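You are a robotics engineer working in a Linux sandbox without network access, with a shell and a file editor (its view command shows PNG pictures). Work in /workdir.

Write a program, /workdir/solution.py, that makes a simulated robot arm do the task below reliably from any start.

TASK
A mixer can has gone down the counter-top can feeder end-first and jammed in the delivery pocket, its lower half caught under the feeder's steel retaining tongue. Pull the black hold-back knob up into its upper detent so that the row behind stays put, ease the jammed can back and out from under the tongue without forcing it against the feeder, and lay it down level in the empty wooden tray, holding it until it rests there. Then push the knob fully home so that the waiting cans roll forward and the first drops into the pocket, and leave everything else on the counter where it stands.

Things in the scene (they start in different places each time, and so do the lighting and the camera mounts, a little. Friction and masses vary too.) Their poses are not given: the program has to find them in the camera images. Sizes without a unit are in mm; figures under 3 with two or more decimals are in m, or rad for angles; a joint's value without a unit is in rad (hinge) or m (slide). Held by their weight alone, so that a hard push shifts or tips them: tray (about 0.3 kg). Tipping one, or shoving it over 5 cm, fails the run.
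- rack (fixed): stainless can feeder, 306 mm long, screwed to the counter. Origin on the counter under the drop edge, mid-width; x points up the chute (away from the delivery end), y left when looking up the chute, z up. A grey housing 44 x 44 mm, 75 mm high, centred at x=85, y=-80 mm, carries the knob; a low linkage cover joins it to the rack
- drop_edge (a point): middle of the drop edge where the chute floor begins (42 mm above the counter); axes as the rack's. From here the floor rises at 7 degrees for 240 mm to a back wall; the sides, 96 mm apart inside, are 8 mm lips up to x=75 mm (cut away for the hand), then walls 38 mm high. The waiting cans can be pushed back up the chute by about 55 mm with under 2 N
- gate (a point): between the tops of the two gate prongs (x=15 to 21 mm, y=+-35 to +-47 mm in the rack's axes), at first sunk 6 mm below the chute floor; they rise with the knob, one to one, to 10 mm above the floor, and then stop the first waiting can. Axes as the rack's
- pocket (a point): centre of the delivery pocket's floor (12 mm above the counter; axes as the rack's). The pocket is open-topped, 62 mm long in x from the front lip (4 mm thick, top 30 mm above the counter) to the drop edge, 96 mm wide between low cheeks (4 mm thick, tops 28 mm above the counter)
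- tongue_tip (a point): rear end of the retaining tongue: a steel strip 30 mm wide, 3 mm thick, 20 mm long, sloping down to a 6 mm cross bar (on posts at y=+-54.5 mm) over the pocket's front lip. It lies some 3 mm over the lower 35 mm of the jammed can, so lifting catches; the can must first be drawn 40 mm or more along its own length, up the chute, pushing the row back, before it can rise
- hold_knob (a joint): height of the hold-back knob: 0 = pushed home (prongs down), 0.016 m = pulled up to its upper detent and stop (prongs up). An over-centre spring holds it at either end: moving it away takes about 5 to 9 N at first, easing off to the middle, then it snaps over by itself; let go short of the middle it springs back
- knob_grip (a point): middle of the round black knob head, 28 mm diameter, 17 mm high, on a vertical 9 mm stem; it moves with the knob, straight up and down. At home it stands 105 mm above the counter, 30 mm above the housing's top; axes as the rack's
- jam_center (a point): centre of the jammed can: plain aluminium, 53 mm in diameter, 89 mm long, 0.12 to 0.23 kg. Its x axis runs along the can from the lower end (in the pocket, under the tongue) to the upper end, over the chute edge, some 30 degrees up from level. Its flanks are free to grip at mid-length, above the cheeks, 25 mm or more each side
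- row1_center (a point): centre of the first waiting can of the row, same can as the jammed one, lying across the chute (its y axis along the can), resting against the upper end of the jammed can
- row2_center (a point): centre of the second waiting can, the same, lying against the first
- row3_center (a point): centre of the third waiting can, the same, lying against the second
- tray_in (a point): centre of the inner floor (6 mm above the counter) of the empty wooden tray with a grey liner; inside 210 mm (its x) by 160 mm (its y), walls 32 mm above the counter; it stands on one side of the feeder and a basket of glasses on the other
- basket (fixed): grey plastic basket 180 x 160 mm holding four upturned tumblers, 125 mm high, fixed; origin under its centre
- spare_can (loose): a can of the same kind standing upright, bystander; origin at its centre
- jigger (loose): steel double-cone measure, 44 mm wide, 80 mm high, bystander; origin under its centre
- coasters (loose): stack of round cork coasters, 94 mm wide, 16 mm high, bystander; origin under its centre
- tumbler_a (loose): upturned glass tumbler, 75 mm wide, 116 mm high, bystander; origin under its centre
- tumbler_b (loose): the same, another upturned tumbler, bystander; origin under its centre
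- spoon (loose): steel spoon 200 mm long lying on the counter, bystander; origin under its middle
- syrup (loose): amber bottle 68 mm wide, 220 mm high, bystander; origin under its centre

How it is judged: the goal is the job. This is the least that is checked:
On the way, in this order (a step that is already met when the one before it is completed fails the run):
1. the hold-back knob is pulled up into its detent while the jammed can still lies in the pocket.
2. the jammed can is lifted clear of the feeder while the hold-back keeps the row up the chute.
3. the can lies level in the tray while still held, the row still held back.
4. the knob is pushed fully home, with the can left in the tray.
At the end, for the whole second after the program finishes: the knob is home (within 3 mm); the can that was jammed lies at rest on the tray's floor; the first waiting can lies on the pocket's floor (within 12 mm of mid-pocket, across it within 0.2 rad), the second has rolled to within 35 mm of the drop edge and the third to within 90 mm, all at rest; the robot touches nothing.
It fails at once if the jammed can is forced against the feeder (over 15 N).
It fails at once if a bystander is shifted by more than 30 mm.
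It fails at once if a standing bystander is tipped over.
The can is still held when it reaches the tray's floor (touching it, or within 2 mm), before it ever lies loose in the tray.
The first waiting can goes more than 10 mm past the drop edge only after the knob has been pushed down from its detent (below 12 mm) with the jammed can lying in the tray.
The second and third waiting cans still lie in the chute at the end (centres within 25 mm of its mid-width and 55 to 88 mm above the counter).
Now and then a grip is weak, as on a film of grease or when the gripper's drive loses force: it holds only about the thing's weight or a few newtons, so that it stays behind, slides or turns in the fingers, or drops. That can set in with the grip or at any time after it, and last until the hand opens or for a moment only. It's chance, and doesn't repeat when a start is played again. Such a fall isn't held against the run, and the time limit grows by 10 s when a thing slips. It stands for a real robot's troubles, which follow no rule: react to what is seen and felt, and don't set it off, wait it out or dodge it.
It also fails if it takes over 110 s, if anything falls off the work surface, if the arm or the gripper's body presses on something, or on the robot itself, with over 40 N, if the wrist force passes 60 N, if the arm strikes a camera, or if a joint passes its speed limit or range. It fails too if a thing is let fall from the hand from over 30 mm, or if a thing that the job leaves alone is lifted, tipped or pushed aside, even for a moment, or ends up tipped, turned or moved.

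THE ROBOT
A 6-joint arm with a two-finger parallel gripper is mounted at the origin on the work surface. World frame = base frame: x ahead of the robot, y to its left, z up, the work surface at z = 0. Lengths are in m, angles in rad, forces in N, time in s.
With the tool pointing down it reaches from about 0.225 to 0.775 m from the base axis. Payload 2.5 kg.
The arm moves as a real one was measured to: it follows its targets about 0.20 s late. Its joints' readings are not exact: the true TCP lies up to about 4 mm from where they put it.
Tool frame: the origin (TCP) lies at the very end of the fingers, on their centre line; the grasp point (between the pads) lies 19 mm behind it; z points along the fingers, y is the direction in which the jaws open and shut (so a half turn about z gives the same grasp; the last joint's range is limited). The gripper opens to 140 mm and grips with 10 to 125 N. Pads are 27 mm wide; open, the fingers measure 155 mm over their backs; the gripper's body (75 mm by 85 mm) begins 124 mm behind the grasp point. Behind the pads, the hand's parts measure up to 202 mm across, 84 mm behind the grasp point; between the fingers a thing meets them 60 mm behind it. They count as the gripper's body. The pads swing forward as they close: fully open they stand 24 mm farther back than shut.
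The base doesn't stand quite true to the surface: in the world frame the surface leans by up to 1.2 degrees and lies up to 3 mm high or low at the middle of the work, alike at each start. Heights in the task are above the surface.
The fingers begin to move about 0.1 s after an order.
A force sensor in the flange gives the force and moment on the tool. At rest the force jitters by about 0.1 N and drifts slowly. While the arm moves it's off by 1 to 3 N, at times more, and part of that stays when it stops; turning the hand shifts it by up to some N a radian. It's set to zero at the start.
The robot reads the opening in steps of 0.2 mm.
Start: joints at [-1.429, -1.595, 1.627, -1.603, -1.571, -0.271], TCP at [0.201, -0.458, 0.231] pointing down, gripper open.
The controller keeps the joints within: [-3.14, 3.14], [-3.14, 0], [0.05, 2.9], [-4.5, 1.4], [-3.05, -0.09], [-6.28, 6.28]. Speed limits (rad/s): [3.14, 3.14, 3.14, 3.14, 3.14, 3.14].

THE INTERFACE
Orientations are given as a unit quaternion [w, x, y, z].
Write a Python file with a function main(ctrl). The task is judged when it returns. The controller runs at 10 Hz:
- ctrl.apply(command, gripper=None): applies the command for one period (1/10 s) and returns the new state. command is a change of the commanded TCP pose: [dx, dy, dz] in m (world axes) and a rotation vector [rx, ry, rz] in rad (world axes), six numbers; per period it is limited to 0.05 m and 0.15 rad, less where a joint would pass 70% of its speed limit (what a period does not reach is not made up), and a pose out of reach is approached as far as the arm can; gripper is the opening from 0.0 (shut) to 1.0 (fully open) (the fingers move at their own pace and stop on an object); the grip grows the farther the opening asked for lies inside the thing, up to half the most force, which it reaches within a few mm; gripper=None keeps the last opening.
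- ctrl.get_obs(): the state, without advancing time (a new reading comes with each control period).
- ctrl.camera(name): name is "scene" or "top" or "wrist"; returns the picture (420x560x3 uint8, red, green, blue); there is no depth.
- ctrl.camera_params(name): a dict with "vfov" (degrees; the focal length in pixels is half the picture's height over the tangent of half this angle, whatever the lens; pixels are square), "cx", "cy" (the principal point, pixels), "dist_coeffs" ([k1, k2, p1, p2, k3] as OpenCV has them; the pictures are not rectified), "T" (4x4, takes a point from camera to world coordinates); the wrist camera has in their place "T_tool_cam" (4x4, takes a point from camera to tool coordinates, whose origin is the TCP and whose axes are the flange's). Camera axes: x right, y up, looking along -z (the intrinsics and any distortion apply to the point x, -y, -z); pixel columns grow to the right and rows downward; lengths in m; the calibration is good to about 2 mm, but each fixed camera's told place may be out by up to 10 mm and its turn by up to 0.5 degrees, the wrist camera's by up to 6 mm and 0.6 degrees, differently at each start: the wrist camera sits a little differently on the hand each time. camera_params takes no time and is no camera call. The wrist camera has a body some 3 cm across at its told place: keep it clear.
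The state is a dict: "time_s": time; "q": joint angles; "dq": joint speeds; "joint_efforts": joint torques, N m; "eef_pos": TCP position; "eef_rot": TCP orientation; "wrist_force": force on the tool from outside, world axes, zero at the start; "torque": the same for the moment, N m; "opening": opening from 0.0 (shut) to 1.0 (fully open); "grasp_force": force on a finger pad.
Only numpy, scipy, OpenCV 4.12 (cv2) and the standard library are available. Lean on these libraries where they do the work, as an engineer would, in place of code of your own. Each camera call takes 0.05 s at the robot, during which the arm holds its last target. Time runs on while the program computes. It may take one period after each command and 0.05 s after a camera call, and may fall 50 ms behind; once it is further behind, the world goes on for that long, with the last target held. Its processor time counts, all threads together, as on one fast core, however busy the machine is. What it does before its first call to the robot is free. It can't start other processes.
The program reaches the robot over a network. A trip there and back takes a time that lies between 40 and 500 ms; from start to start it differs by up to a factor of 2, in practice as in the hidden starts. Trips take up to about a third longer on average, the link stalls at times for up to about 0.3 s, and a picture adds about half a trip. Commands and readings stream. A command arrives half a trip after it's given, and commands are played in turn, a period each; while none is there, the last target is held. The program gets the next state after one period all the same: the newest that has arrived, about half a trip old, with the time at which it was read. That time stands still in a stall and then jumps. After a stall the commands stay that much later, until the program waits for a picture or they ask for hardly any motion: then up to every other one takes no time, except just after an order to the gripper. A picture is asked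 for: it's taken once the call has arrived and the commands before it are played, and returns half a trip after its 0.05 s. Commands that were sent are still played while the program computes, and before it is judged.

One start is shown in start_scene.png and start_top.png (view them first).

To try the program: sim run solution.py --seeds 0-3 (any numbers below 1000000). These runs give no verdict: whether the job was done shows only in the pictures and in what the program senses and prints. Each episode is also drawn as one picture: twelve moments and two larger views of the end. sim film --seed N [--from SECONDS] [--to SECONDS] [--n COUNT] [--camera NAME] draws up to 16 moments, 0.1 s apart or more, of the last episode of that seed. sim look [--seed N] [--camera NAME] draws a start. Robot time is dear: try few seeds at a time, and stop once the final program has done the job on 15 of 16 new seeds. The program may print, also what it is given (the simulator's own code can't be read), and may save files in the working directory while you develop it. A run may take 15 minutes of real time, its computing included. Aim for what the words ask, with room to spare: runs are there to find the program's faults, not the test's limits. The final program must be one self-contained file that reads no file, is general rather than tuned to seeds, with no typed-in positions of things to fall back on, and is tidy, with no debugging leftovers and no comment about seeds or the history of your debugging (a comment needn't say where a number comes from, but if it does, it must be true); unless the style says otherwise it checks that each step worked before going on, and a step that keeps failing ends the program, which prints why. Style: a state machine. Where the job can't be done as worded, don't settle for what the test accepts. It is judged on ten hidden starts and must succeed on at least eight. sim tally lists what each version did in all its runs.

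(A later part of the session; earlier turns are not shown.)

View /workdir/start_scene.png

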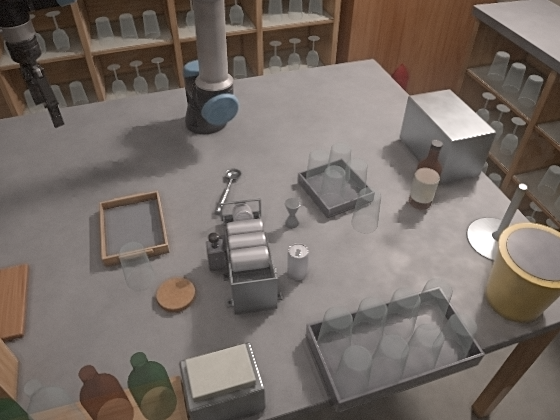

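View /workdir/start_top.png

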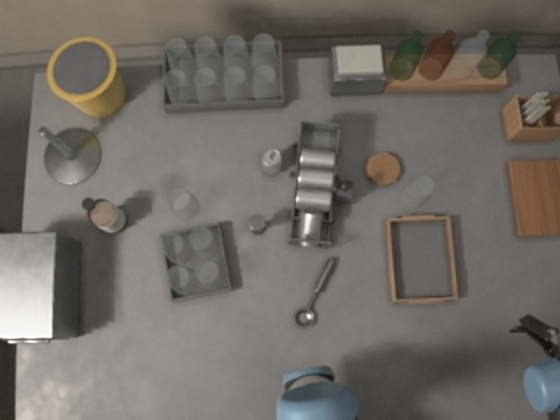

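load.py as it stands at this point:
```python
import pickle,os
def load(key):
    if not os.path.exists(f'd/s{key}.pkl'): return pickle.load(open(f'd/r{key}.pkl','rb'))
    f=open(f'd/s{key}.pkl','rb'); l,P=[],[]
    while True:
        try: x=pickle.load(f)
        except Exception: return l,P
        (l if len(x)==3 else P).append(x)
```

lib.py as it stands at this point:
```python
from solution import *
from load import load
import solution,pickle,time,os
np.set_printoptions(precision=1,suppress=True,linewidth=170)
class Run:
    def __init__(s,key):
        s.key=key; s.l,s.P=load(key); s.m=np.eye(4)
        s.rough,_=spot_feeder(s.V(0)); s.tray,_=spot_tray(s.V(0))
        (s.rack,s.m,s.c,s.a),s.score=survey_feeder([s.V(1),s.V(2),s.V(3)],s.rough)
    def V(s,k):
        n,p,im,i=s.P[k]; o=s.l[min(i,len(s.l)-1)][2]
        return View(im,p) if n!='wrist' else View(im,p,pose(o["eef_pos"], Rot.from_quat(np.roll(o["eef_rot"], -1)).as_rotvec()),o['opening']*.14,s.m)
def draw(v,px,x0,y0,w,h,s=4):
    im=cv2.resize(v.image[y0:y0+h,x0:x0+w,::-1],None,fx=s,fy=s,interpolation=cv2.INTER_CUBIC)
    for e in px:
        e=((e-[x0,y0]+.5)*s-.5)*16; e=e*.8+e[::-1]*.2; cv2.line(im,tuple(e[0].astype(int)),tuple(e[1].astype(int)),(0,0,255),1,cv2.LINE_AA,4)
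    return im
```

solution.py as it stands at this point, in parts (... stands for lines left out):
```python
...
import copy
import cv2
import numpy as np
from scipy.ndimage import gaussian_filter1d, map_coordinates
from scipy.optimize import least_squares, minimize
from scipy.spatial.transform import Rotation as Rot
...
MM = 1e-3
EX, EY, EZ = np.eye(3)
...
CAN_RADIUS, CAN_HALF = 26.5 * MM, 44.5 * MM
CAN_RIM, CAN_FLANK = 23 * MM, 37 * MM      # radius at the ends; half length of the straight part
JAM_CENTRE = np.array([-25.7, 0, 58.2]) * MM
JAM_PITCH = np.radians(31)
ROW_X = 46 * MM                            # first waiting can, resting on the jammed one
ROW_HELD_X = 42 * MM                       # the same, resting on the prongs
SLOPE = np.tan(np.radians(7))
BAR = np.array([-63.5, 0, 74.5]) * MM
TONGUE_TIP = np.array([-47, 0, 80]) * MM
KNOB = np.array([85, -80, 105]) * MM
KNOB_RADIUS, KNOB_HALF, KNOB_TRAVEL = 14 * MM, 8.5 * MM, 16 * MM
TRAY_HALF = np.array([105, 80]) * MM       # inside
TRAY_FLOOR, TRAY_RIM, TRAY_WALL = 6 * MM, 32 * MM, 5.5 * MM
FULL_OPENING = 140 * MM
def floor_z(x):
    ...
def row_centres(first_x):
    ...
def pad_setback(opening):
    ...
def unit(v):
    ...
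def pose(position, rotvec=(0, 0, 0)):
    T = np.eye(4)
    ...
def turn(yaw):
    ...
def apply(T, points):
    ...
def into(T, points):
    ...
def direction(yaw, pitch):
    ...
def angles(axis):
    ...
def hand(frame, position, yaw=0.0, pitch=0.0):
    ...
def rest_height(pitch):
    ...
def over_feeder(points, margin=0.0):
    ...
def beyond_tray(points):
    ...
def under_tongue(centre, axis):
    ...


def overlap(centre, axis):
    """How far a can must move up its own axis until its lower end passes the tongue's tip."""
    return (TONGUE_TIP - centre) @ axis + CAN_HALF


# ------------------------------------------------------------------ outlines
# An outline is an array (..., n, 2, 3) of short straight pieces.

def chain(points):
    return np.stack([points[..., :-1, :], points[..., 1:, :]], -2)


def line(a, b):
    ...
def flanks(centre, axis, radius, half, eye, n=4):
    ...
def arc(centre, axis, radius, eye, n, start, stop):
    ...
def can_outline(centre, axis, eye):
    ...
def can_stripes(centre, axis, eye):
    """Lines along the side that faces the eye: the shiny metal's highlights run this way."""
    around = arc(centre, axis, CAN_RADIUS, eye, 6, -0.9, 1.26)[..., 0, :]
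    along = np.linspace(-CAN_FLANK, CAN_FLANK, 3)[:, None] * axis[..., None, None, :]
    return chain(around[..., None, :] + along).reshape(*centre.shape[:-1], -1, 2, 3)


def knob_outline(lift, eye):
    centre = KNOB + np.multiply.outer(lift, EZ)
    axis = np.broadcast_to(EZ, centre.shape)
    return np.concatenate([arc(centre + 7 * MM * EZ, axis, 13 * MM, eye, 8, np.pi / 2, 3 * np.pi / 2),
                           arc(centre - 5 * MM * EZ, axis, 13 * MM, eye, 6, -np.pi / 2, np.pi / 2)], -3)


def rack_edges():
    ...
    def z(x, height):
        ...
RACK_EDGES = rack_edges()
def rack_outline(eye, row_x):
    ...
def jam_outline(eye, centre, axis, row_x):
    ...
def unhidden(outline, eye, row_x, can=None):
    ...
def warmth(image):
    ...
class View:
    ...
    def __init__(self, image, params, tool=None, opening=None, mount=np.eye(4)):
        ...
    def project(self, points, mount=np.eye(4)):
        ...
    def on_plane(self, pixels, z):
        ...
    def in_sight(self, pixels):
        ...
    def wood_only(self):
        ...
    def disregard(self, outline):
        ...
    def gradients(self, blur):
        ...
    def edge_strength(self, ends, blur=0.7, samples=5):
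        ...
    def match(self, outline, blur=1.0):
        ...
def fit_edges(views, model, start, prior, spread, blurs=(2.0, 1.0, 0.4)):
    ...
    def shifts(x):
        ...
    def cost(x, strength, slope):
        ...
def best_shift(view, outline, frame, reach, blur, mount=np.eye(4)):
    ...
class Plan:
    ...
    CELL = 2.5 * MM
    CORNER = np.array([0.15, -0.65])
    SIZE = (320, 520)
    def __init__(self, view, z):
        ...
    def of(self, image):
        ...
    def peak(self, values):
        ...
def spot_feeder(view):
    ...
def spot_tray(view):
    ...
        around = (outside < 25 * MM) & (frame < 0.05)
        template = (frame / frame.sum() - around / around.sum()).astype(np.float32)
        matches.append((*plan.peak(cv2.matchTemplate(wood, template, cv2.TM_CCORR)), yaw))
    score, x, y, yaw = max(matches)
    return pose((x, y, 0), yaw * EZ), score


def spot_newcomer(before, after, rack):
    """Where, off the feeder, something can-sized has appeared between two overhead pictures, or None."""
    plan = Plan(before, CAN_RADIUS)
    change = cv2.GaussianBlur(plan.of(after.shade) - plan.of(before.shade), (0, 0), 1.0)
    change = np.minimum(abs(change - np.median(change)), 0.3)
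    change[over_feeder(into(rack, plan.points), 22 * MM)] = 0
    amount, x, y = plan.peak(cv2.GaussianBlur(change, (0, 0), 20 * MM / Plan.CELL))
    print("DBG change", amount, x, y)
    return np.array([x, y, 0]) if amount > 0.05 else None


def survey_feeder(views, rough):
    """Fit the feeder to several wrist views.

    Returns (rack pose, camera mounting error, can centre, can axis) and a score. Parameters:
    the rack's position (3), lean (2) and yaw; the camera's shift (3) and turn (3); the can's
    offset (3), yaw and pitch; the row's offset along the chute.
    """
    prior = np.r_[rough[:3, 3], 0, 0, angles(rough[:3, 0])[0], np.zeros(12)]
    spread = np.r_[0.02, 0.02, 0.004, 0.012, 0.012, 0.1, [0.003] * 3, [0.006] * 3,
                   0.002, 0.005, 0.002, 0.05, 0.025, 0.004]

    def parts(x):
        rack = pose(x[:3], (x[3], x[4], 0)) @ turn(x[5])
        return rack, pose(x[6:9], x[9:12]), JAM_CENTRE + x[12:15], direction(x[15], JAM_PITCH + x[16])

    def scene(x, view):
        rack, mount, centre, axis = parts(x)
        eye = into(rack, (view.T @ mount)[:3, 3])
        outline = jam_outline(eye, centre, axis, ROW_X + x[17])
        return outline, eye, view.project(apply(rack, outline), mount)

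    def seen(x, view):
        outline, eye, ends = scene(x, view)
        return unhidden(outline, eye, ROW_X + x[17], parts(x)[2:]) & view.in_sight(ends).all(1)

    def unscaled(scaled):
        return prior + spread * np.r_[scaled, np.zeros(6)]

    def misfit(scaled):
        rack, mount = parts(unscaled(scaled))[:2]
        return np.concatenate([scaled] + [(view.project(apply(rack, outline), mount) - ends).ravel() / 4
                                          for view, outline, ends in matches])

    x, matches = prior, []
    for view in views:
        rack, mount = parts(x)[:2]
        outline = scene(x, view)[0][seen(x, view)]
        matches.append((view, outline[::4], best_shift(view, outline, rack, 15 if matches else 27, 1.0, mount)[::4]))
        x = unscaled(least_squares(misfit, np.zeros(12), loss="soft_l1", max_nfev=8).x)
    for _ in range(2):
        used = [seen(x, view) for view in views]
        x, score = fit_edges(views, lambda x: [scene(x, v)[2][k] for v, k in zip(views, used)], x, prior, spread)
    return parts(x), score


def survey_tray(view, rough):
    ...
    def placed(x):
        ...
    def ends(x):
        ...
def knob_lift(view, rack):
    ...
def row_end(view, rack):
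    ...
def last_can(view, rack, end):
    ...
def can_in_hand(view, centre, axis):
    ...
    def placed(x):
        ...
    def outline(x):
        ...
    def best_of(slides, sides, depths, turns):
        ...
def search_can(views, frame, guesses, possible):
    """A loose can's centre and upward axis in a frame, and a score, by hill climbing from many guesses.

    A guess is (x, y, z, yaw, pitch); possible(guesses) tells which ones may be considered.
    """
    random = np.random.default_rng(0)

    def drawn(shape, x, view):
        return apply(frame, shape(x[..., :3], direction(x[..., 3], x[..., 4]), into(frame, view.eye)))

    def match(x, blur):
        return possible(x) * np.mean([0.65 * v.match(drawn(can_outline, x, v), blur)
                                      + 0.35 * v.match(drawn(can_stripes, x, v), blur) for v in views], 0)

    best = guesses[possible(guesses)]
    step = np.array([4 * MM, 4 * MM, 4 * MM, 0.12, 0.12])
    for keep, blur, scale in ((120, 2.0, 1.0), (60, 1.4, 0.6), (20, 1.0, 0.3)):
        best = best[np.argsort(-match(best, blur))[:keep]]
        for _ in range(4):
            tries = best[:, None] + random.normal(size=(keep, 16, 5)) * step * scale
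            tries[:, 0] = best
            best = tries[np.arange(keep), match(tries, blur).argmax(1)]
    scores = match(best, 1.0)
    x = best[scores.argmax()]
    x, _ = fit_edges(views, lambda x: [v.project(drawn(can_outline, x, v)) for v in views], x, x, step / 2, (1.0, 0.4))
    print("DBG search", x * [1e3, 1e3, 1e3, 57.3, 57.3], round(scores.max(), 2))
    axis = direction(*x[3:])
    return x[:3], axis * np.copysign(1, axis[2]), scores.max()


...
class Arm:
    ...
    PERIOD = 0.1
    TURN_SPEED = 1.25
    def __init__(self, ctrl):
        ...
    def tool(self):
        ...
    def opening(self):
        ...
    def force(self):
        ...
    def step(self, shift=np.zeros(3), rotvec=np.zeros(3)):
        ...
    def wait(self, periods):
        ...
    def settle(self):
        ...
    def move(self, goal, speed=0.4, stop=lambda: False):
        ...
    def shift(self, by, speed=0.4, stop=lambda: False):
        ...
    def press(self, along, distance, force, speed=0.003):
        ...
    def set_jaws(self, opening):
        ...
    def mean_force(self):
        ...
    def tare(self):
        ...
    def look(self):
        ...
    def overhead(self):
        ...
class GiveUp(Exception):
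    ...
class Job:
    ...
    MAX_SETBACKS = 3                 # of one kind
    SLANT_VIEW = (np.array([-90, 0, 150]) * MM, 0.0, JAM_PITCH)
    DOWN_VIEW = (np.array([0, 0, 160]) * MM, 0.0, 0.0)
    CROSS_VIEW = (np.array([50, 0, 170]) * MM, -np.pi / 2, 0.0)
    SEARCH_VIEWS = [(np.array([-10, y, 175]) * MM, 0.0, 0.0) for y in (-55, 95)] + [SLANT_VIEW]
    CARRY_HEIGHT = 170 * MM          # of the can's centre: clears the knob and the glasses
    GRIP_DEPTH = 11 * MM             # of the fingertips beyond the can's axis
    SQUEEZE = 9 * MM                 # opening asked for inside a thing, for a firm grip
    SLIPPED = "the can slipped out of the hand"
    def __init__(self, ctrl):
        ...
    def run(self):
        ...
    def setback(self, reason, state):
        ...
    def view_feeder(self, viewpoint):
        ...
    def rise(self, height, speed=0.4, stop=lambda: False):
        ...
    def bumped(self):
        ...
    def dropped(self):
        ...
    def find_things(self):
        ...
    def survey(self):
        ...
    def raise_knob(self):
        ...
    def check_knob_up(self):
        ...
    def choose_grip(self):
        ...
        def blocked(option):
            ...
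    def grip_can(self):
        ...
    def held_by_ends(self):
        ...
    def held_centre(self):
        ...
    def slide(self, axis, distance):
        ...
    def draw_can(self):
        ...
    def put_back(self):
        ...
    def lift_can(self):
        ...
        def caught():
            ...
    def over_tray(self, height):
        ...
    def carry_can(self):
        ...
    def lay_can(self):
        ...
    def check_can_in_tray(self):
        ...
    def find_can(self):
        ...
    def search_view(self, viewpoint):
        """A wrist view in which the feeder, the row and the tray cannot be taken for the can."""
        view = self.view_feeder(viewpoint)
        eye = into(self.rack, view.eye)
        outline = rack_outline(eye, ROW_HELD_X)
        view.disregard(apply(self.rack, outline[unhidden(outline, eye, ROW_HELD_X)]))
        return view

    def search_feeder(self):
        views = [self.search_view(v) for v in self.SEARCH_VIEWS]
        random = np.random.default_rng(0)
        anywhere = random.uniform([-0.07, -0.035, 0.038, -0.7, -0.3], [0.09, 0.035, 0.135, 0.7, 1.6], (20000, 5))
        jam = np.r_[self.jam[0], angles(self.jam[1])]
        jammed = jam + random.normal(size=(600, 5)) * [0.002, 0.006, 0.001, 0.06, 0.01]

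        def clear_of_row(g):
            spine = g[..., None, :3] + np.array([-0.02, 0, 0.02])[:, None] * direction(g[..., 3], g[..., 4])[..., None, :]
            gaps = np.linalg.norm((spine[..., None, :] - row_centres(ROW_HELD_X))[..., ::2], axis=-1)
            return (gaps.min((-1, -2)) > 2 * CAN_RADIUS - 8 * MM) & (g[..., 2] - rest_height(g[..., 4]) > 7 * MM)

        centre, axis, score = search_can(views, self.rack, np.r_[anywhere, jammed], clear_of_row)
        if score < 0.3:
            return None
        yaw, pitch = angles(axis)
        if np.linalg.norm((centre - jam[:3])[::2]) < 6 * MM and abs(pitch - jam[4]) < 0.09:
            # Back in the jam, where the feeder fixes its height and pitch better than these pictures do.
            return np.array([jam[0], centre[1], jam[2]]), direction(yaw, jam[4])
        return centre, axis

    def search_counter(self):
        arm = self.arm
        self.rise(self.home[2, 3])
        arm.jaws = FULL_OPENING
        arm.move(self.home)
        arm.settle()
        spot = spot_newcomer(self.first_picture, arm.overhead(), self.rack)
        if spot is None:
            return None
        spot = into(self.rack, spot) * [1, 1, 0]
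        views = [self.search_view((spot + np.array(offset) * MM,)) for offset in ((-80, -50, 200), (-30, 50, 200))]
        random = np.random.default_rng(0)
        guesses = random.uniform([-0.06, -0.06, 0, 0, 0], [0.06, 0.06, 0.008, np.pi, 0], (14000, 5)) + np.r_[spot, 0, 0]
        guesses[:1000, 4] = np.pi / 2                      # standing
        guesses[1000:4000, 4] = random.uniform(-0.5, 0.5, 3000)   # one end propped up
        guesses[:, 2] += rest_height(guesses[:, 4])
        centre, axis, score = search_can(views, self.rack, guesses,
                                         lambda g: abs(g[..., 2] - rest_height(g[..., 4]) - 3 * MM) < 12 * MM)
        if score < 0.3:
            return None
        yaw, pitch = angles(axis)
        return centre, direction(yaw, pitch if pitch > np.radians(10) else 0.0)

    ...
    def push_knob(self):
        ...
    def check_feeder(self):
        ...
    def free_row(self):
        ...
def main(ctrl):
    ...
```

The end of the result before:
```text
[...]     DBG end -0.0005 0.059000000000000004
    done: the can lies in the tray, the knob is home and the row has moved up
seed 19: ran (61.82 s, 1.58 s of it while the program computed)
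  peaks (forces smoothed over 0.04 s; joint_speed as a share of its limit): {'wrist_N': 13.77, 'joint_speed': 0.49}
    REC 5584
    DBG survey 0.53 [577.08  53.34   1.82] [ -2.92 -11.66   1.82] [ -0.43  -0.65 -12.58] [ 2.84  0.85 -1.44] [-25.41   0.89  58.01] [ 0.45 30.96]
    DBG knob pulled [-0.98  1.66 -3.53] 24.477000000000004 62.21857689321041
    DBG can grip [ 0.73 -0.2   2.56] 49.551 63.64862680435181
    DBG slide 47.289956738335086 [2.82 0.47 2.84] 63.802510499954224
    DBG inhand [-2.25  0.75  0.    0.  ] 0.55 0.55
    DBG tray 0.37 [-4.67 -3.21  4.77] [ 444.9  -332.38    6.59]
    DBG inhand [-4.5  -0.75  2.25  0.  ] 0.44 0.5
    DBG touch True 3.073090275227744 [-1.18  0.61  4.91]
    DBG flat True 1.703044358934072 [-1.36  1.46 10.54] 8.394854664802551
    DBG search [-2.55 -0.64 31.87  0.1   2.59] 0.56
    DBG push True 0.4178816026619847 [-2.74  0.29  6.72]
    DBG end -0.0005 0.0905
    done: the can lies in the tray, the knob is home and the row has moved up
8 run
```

```bash
cd /workdir; sim film --seed 15 --from 49 --to 65.2 --n 12 --camera scene; cp pics/$(ls -t pics|head -1) m.png; sim film --seed 12 --from 53 --to 67.5 --n 8 --camera top; cp pics/$(ls -t pics|head -1) m2.png
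```

View /workdir/m.png

View /workdir/m2.png

```text
picture: /workdir/pics/part_4_15.png
picture: /workdir/pics/part_5_12.png
```

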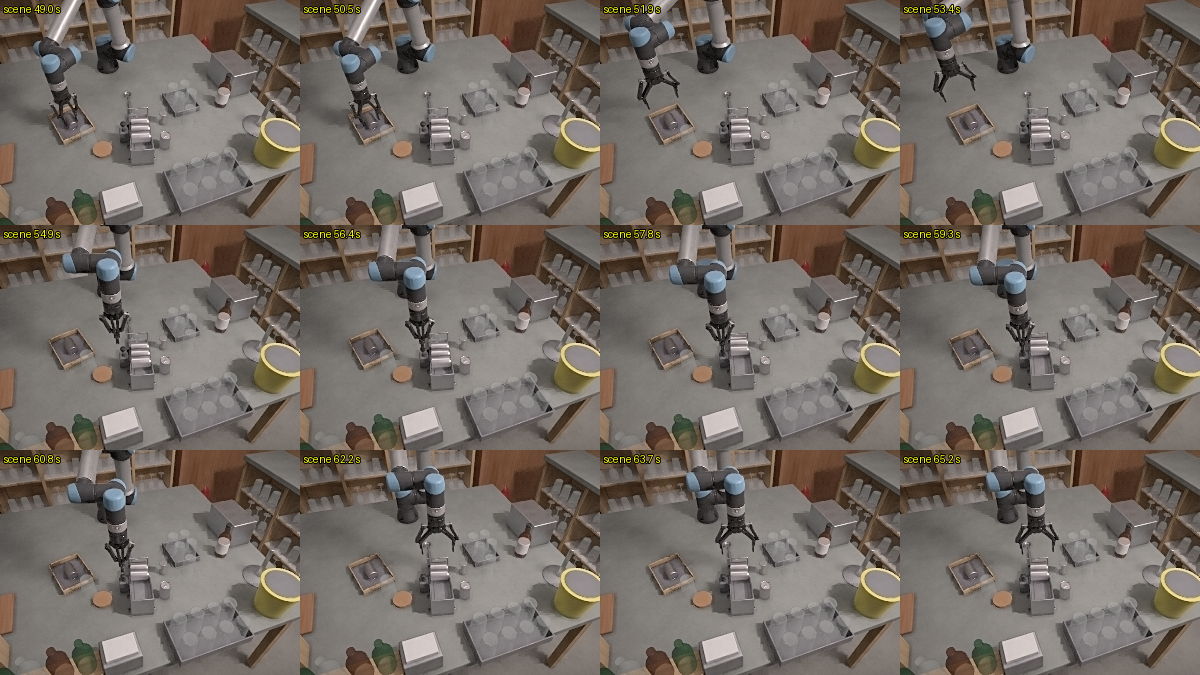

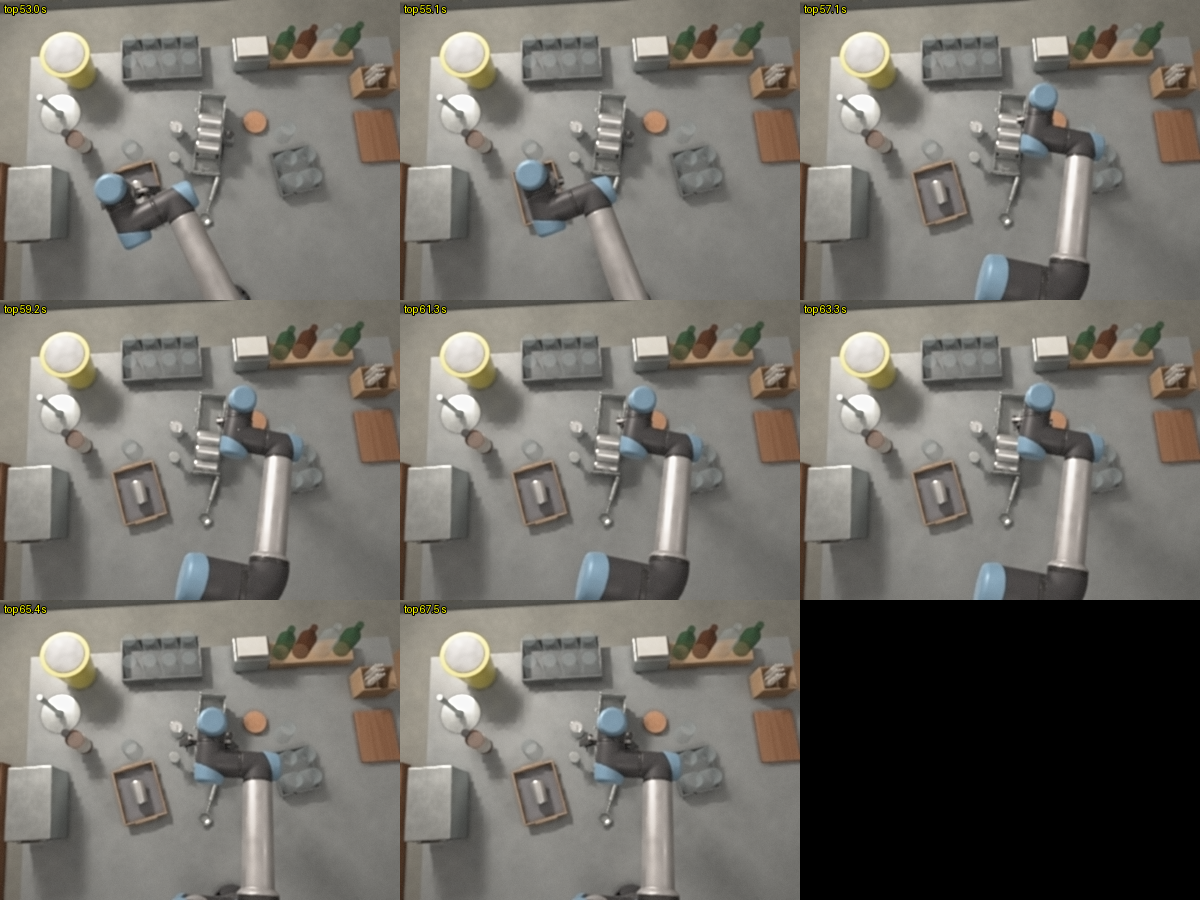

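```bash
cd /workdir; cat > collect.py <<'E'

def _find(s):
    s.arm.set_jaws(.075); s.rise(.17); s.search_feeder(); s.search_counter(); return None
_find.__name__='find_can'
Job.find_can=_find
E
i=0; for a in "9 ('lift_can',22,7,62)" "10 ('lift_can',26,7,62)" "20 ('lift_can',16,7,62)" "21 ('carry_can',3,7,62)" "22 ('carry_can',7,7,62)" "23 ('carry_can',14,7,62)"; do set -- $a; (cat solution.py; echo "FAULT=$2"; cat fault.py collect.py rec.py) > run_c.py; sim run run_c.py --seeds $1 | grep -e seed -e REC -e search -e change -e slipped -e Error| grep -v drawn; done
```

```text
seed 9: ran (54.21 s, 2.28 s of it while the program computed)
    REC 4727
             the can slipped out of the hand
    DBG search [ -6.6    0.73 100.53   0.72  45.83] 0.37
    DBG change 0.19750747084617615 0.5525 -0.16750000000000004
    DBG search [-132.84 -213.66   19.72   -8.19   -1.41] 0.36
seed 10: ran (50.46 s, 2.47 s of it while the program computed)
    REC 8569
             the can slipped out of the hand
    DBG search [-15.51  10.46  67.7  -45.12  76.84] 0.34
    DBG change 0.10859993100166321 0.5825 -0.13
    DBG search [ 18.78 -61.78  29.83 -13.84   5.5 ] 0.39
seed 20: ran (53.46 s, 2.52 s of it while the program computed)
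    REC 0706
             the can slipped out of the hand
    DBG search [ -7.31  -3.44 102.59   0.63  40.71] 0.38
    DBG change 0.1644866168498993 0.5575 -0.1725
    DBG search [ -14.6  -261.91   28.71  166.36   -8.47] 0.33
seed 21: ran (57.33 s, 2.36 s of it while the program computed)
    REC 0709
             the can slipped out of the hand
    DBG search [-20.41  10.44  58.1  -40.45  71.35] 0.32
    DBG change 0.23020964860916138 0.5075 -0.11499999999999999
    DBG search [ -66.48 -124.57   28.66  155.1    -4.07] 0.55
seed 22: ran (56.33 s, 2.13 s of it while the program computed)
    REC 2462
             the can slipped out of the hand
    DBG search [-92.77  48.44  57.09 -17.33  44.86] 0.33
    DBG change 0.21199432015419006 0.43999999999999995 0.02749999999999997
    DBG search [-113.9    69.49   34.77  166.26   -4.3 ] 0.52
seed 23: ran (53.12 s, 2.51 s of it while the program computed)
    REC 7500
             the can slipped out of the hand
    DBG search [-16.44   6.39  71.87 -38.19  67.95] 0.33
    DBG change 0.23542504012584686 0.48250000000000004 -0.365
    DBG search [ -32.28 -388.04   35.55   22.34   -1.87] 0.55
```

```bash
cd /workdir; cat > t10.py <<'E'
from load import load
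import cv2,numpy as np
rows=[]
for key in ['4727','8569','0706','0709','2462','7500']:
    l,P=load(key); im=[p[2][...,::-1] for p in P]
    d=np.clip(128+2*(im[9].astype(int)-im[0]),0,255).astype(np.uint8)
    rows.append(np.hstack([im[6][20:300,130:410],im[7][20:300,220:500],im[8][20:300,160:440],im[9][90:370,220:500],d[90:370,220:500],im[10][20:300,140:420]]))
cv2.imwrite('m.png',np.vstack(rows))
E
python3 t10.py
```

View /workdir/m.png

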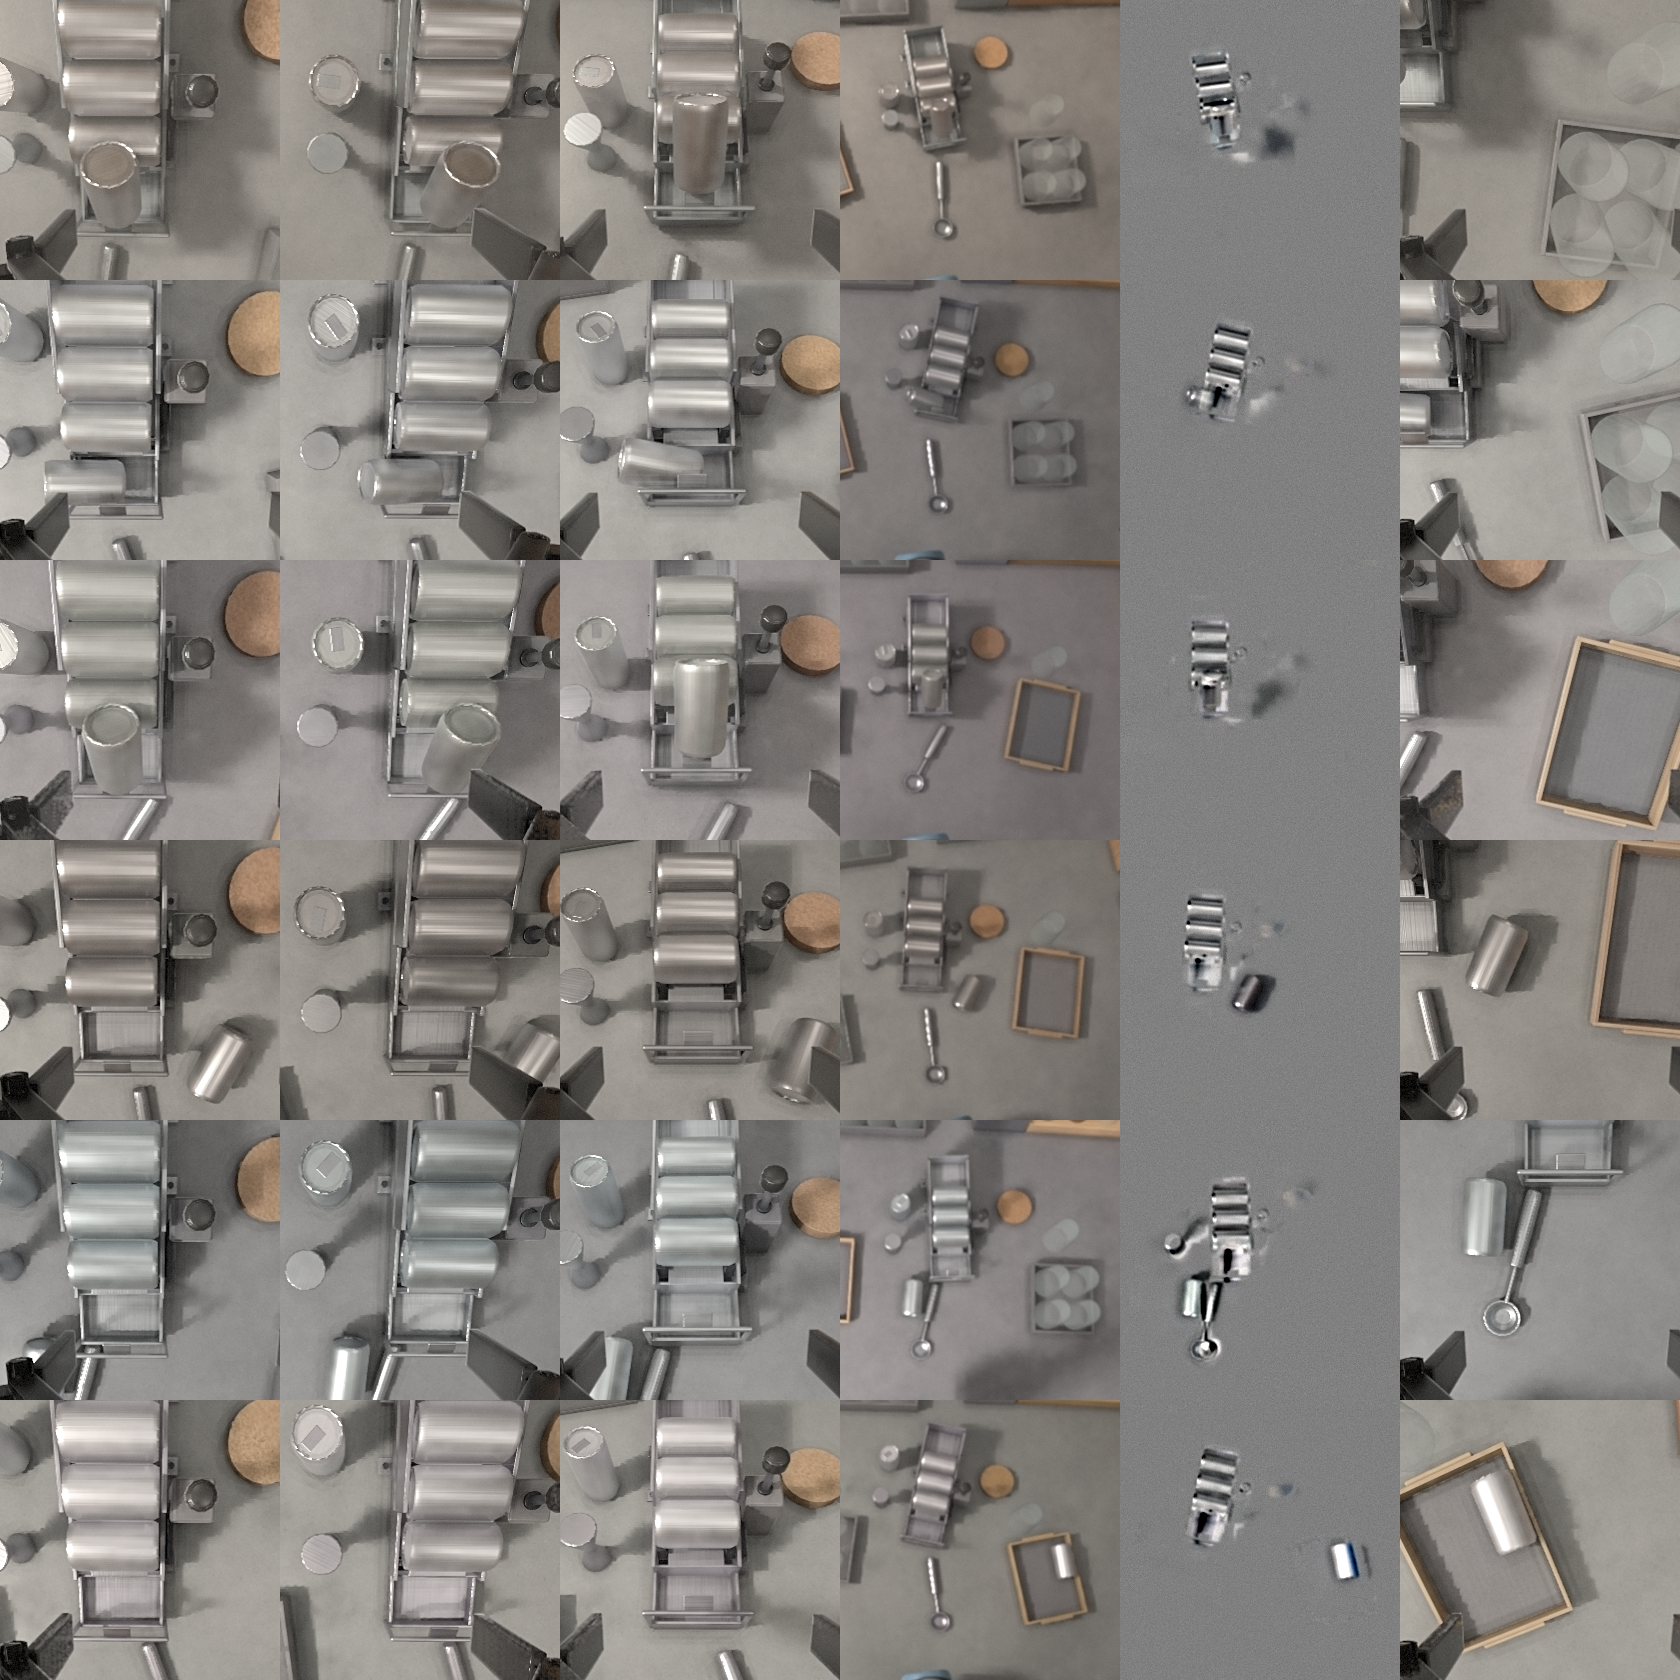

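```bash
cd /workdir; cp solution.py v1.py; python3 - <<'E'
s=open('solution.py').read()
def rep(a,b):
    global s
    assert s.count(a)==1,a
    s=s.replace(a,b)
def between(a,b,new):
    global s
    i=s.index(a); j=s.index(b,i); s=s[:i]+new+s[j:]
rep('''# ------------------------------------------------------------------ outlines''','''# -------------------------------------------------------------------- solids

class FeederSolid:
    """Distance (negative inside) from points in rack axes to the feeder with its knob up and its row held."""
    CELL = 2.5 * MM
    CORNER = np.array([-190, -190, 0]) * MM
    SIZE = (190, 140, 85)

    def __init__(self):
        p = np.moveaxis(np.indices(self.SIZE, np.float32), 0, -1) * self.CELL + self.CORNER
        sloped = p - (floor_z(p[..., :1]) * EZ)
        mirrored, sloped = (np.stack([q[..., 0], abs(q[..., 1]), q[..., 2]], -1) for q in (p, sloped))

        def distance(beyond):
            return np.linalg.norm(np.maximum(beyond, 0), axis=-1) + np.minimum(beyond.max(-1), 0)

        def box(q, low, high):
            return distance(np.maximum(np.multiply(low, MM) - q, q - np.multiply(high, MM)))

        def cylinder(centre, axis, radius, half):
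            along = (p - centre) @ axis
            return distance(np.stack([abs(along) - half, np.linalg.norm(p - centre - along[..., None] * axis, axis=-1) - radius], -1))

        self.grid = np.min([
            box(p, (-66, -52, -20), (0, 52, 12)), box(p, (-66, -52, -20), (-62, 52, 30)),           # pocket, front lip
            box(mirrored, (-66, 48, -20), (0, 52, 28)), box(mirrored, (-66, 52, -20), (-61, 57, 77)),  # cheeks, posts
            cylinder(BAR, EY, 3 * MM, 57 * MM), box(p, (-63, -15, 75), (-47, 15, 80)),              # bar, tongue
            box(sloped, (0, -52, -90), (244, 52, 0)), box(sloped, (15, 35, -9), (21, 47, 10)),      # chute, prongs
            box(sloped, (0, 48, -9), (75, 52, 8)), box(sloped, (75, 48, -9), (244, 52, 38)),        # lips, walls
            box(p, (63, -102, -20), (107, -58, 75)), box(p, (5, -75, -20), (63, -52, 15)),          # housing, cover
            cylinder(KNOB + KNOB_TRAVEL * EZ, EZ, KNOB_RADIUS, KNOB_HALF),
            *(cylinder(c, EY, CAN_RADIUS, CAN_HALF) for c in row_centres(ROW_HELD_X))], 0).astype(np.float32)

    def __call__(self, points):
        return map_coordinates(self.grid, np.moveaxis((points - self.CORNER) / self.CELL, -1, 0), order=1, mode="nearest")


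def tray_distance(points):
    """Distance from points (tray axes) to the tray's walls; negative inside."""
    return np.maximum(abs(beyond_tray(points) - TRAY_WALL / 2) - TRAY_WALL / 2, points[..., 2] - TRAY_RIM)


def can_gaps(distance, centre, axis):
    """How far each half of a can (..., 2) stands off a solid; the can is taken as a cluster of balls."""
    side = unit(np.cross(axis, EZ + 1e-3))
    t = np.arange(8)[:, None] * np.pi / 4
    ring = (CAN_RADIUS - 8 * MM) * (np.cos(t) * side[..., None, :] + np.sin(t) * np.cross(axis, side)[..., None, :])
    gaps = []
    for sense in (-1, 1):
        spine = centre[..., None, :] + sense * np.array([[0], [18], [28]]) * MM * axis[..., None, :]
        corners = (centre + sense * (CAN_HALF - 8 * MM) * axis)[..., None, :] + ring
        gaps.append(np.minimum((distance(spine) - [CAN_RADIUS, CAN_RADIUS, 16.5 * MM]).min(-1), distance(corners).min(-1) - 8 * MM))
    return np.stack(gaps, -1)


# ------------------------------------------------------------------ outlines''')
between('def spot_newcomer','def survey_feeder','''def spot_newcomer(before, after, rack):
    """Where, off the feeder, something can-sized has appeared between two overhead pictures, or None."""
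    plan = Plan(before, CAN_RADIUS)
    change = plan.of(after.shade) - plan.of(before.shade)
    crisp = abs(cv2.GaussianBlur(change, (0, 0), 1.0) - cv2.GaussianBlur(change, (0, 0), 3.0))    # shadows are soft
    crisp[over_feeder(into(rack, plan.points), 22 * MM)] = 0
    amount, x, y = plan.peak(cv2.GaussianBlur(np.minimum(crisp, 0.1), (0, 0), 22 * MM / Plan.CELL))
    print("DBG change", amount, x, y)
    return np.array([x, y, 0]) if amount > 0.025 else None


''')
rep('''def knob_outline''','''def can_surround(centre, axis, eye):
    """Lines just outside the flanks, where the highlights should have ended."""
    return np.concatenate([flanks(centre, axis, CAN_RADIUS + gap * MM, CAN_FLANK, eye, 1) for gap in (5, 9)], -3)


def knob_outline''')
rep('''        return possible(x) * np.mean([0.65 * v.match(drawn(can_outline, x, v), blur)
                                      + 0.35 * v.match(drawn(can_stripes, x, v), blur) for v in views], 0)''','''        cues = ((can_outline, W[0]), (can_stripes, W[1]), (can_surround, W[2]))
        return possible(x) * sum(weight * v.match(drawn(shape, x, v), blur) for shape, weight in cues for v in views) / len(views)''')
rep("MM = 1e-3\n","MM = 1e-3\nW=[.7,.3,-.2]\n")
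between('    def search_feeder','    def search_counter','''    def search_feeder(self):
        """The best match (centre, axis, score) for a can that rests on the feeder."""
        views = [self.search_view(v) for v in self.SEARCH_VIEWS]
        random = np.random.default_rng(0)
        anywhere = random.uniform([-0.08, -0.055, 0.036, -np.pi, 0], [0.06, 0.055, 0.135, np.pi, 1], (150000, 5))
        anywhere[:, 4] = np.arcsin(anywhere[:, 4])
        jam = np.r_[self.jam[0], angles(self.jam[1])]
        jammed = jam + random.normal(size=(500, 5)) * [0.002, 0.006, 0.001, 0.06, 0.01]

        def resting(g):
            gaps = can_gaps(self.solid, g[..., :3], direction(g[..., 3], g[..., 4]))
            return (gaps.min(-1) > -5 * MM) & (np.where(abs(g[..., 4]) > 1.3, gaps.min(-1), gaps.max(-1)) < 4 * MM)

        centre, axis, score = search_can(views, self.rack, np.r_[anywhere, jammed], resting)
        yaw, pitch = angles(axis)
        if np.linalg.norm((centre - jam[:3])[::2]) < 6 * MM and abs(pitch - jam[4]) < 0.09 and abs(yaw) < 0.3:
            # Back in the jam, where the feeder fixes its height and pitch better than these pictures do.
            centre, axis = np.array([jam[0], centre[1], jam[2]]), direction(yaw, jam[4])
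        return centre, axis, score

''')
rep("    best = guesses[possible(guesses)]\n","    best = guesses[possible(guesses)]\n    print('DBG n',len(best))\n")
open('solution.py','w').write(s)
E
cat > t11.py <<'E'
from lib import *
import sys
solid=FeederSolid()
R={k:Run(k) for k in ['4727','8569','0706','0709','2462','7500','9744','3301']}
pickle.dump(R,open('d/R.pk','wb')); pickle.dump(solid,open('d/solid.pk','wb'))
for k in list(R)[:6]:
    r=R[k]; print(k); spot_newcomer(r.V(0),r.V(9),r.rack)
E
cat > t12.py <<'E'
from lib import *
import sys
R=pickle.load(open('d/R.pk','rb')); solid=pickle.load(open('d/solid.pk','rb'))
solution.W[:]=eval(sys.argv[1]); I=[]
for k,r in R.items():
    j=Job.__new__(Job); j.rack=r.rack; j.solid=solid; j.jam=(r.c,r.a); vs=[r.V(i) for i in (6,7,8)]; it=iter(vs); j.view_feeder=lambda v: next(it); t=time.time()
    c,a,s=j.search_feeder(); print(k,'%.3f'%s,can_gaps(solid,c,a)*1e3,'%.1fs'%(time.time()-t))
    I.append(np.vstack([draw(v,v.project(can_outline(apply(r.rack,c),r.rack[:3,:3]@a,v.eye)),x0,100,140,170,2)[:, 30:250] for v,x0 in zip(vs,(170,300,220))]))
cv2.imwrite('m.png',np.hstack(I))
E
export OMP_NUM_THREADS=1; time python3 t11.py; python3 t12.py "[.7,.3,-.2]"
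```

View /workdir/m.png

```text
4727
DBG change 0.011429065838456154 0.51 -0.07750000000000001
8569
DBG change 0.015382276847958565 0.59 -0.13
0706
DBG change 0.01096604485064745 0.52 -0.14
0709
DBG change 0.04056733101606369 0.5025 -0.07499999999999996
2462
DBG change 0.072913758456707 0.43999999999999995 0.022499999999999964
7500
DBG change 0.06160596013069153 0.485 -0.3675
DBG n 8038
DBG search [ -6.6   0.7 100.6   0.8  45.8] 0.35
4727 0.350 [-1.4  0.6] 4.1s
DBG n 7955
DBG search [-16.3  27.1  67.2  81.3   7.8] 0.33
8569 0.326 [ 3. -1.] 3.9s
DBG n 7976
DBG search [ -7.3  -3.4 102.4   0.6  40.8] 0.36
0706 0.363 [1.2 0.8] 4.2s
DBG n 8004
DBG search [-22.5  -9.5  44.   88.3   9.7] 0.34
0709 0.340 [-3.6 -3.5] 4.5s
DBG n 7996
DBG search [-23.7   0.9  53.6 -88.5  -1. ] 0.31
2462 0.312 [0.6 1.3] 4.7s
DBG n 8005
DBG search [-24.8  -8.3  33.3  90.2  -1.7] 0.37
7500 0.367 [-6.3 -5.4] 5.1s
DBG n 8026
DBG search [  3.4  -0.6 104.9  -0.8  40. ] 0.3
9744 0.301 [-3.5 -3.7] 4.3s
DBG n 8060
DBG search [-26.7   1.5  58.3   1.4  28. ] 0.34
3301 0.344 [ 0.2 -4. ] 4.2s

real	0m31.670s
user	0m27.374s
sys	0m4.027s
```

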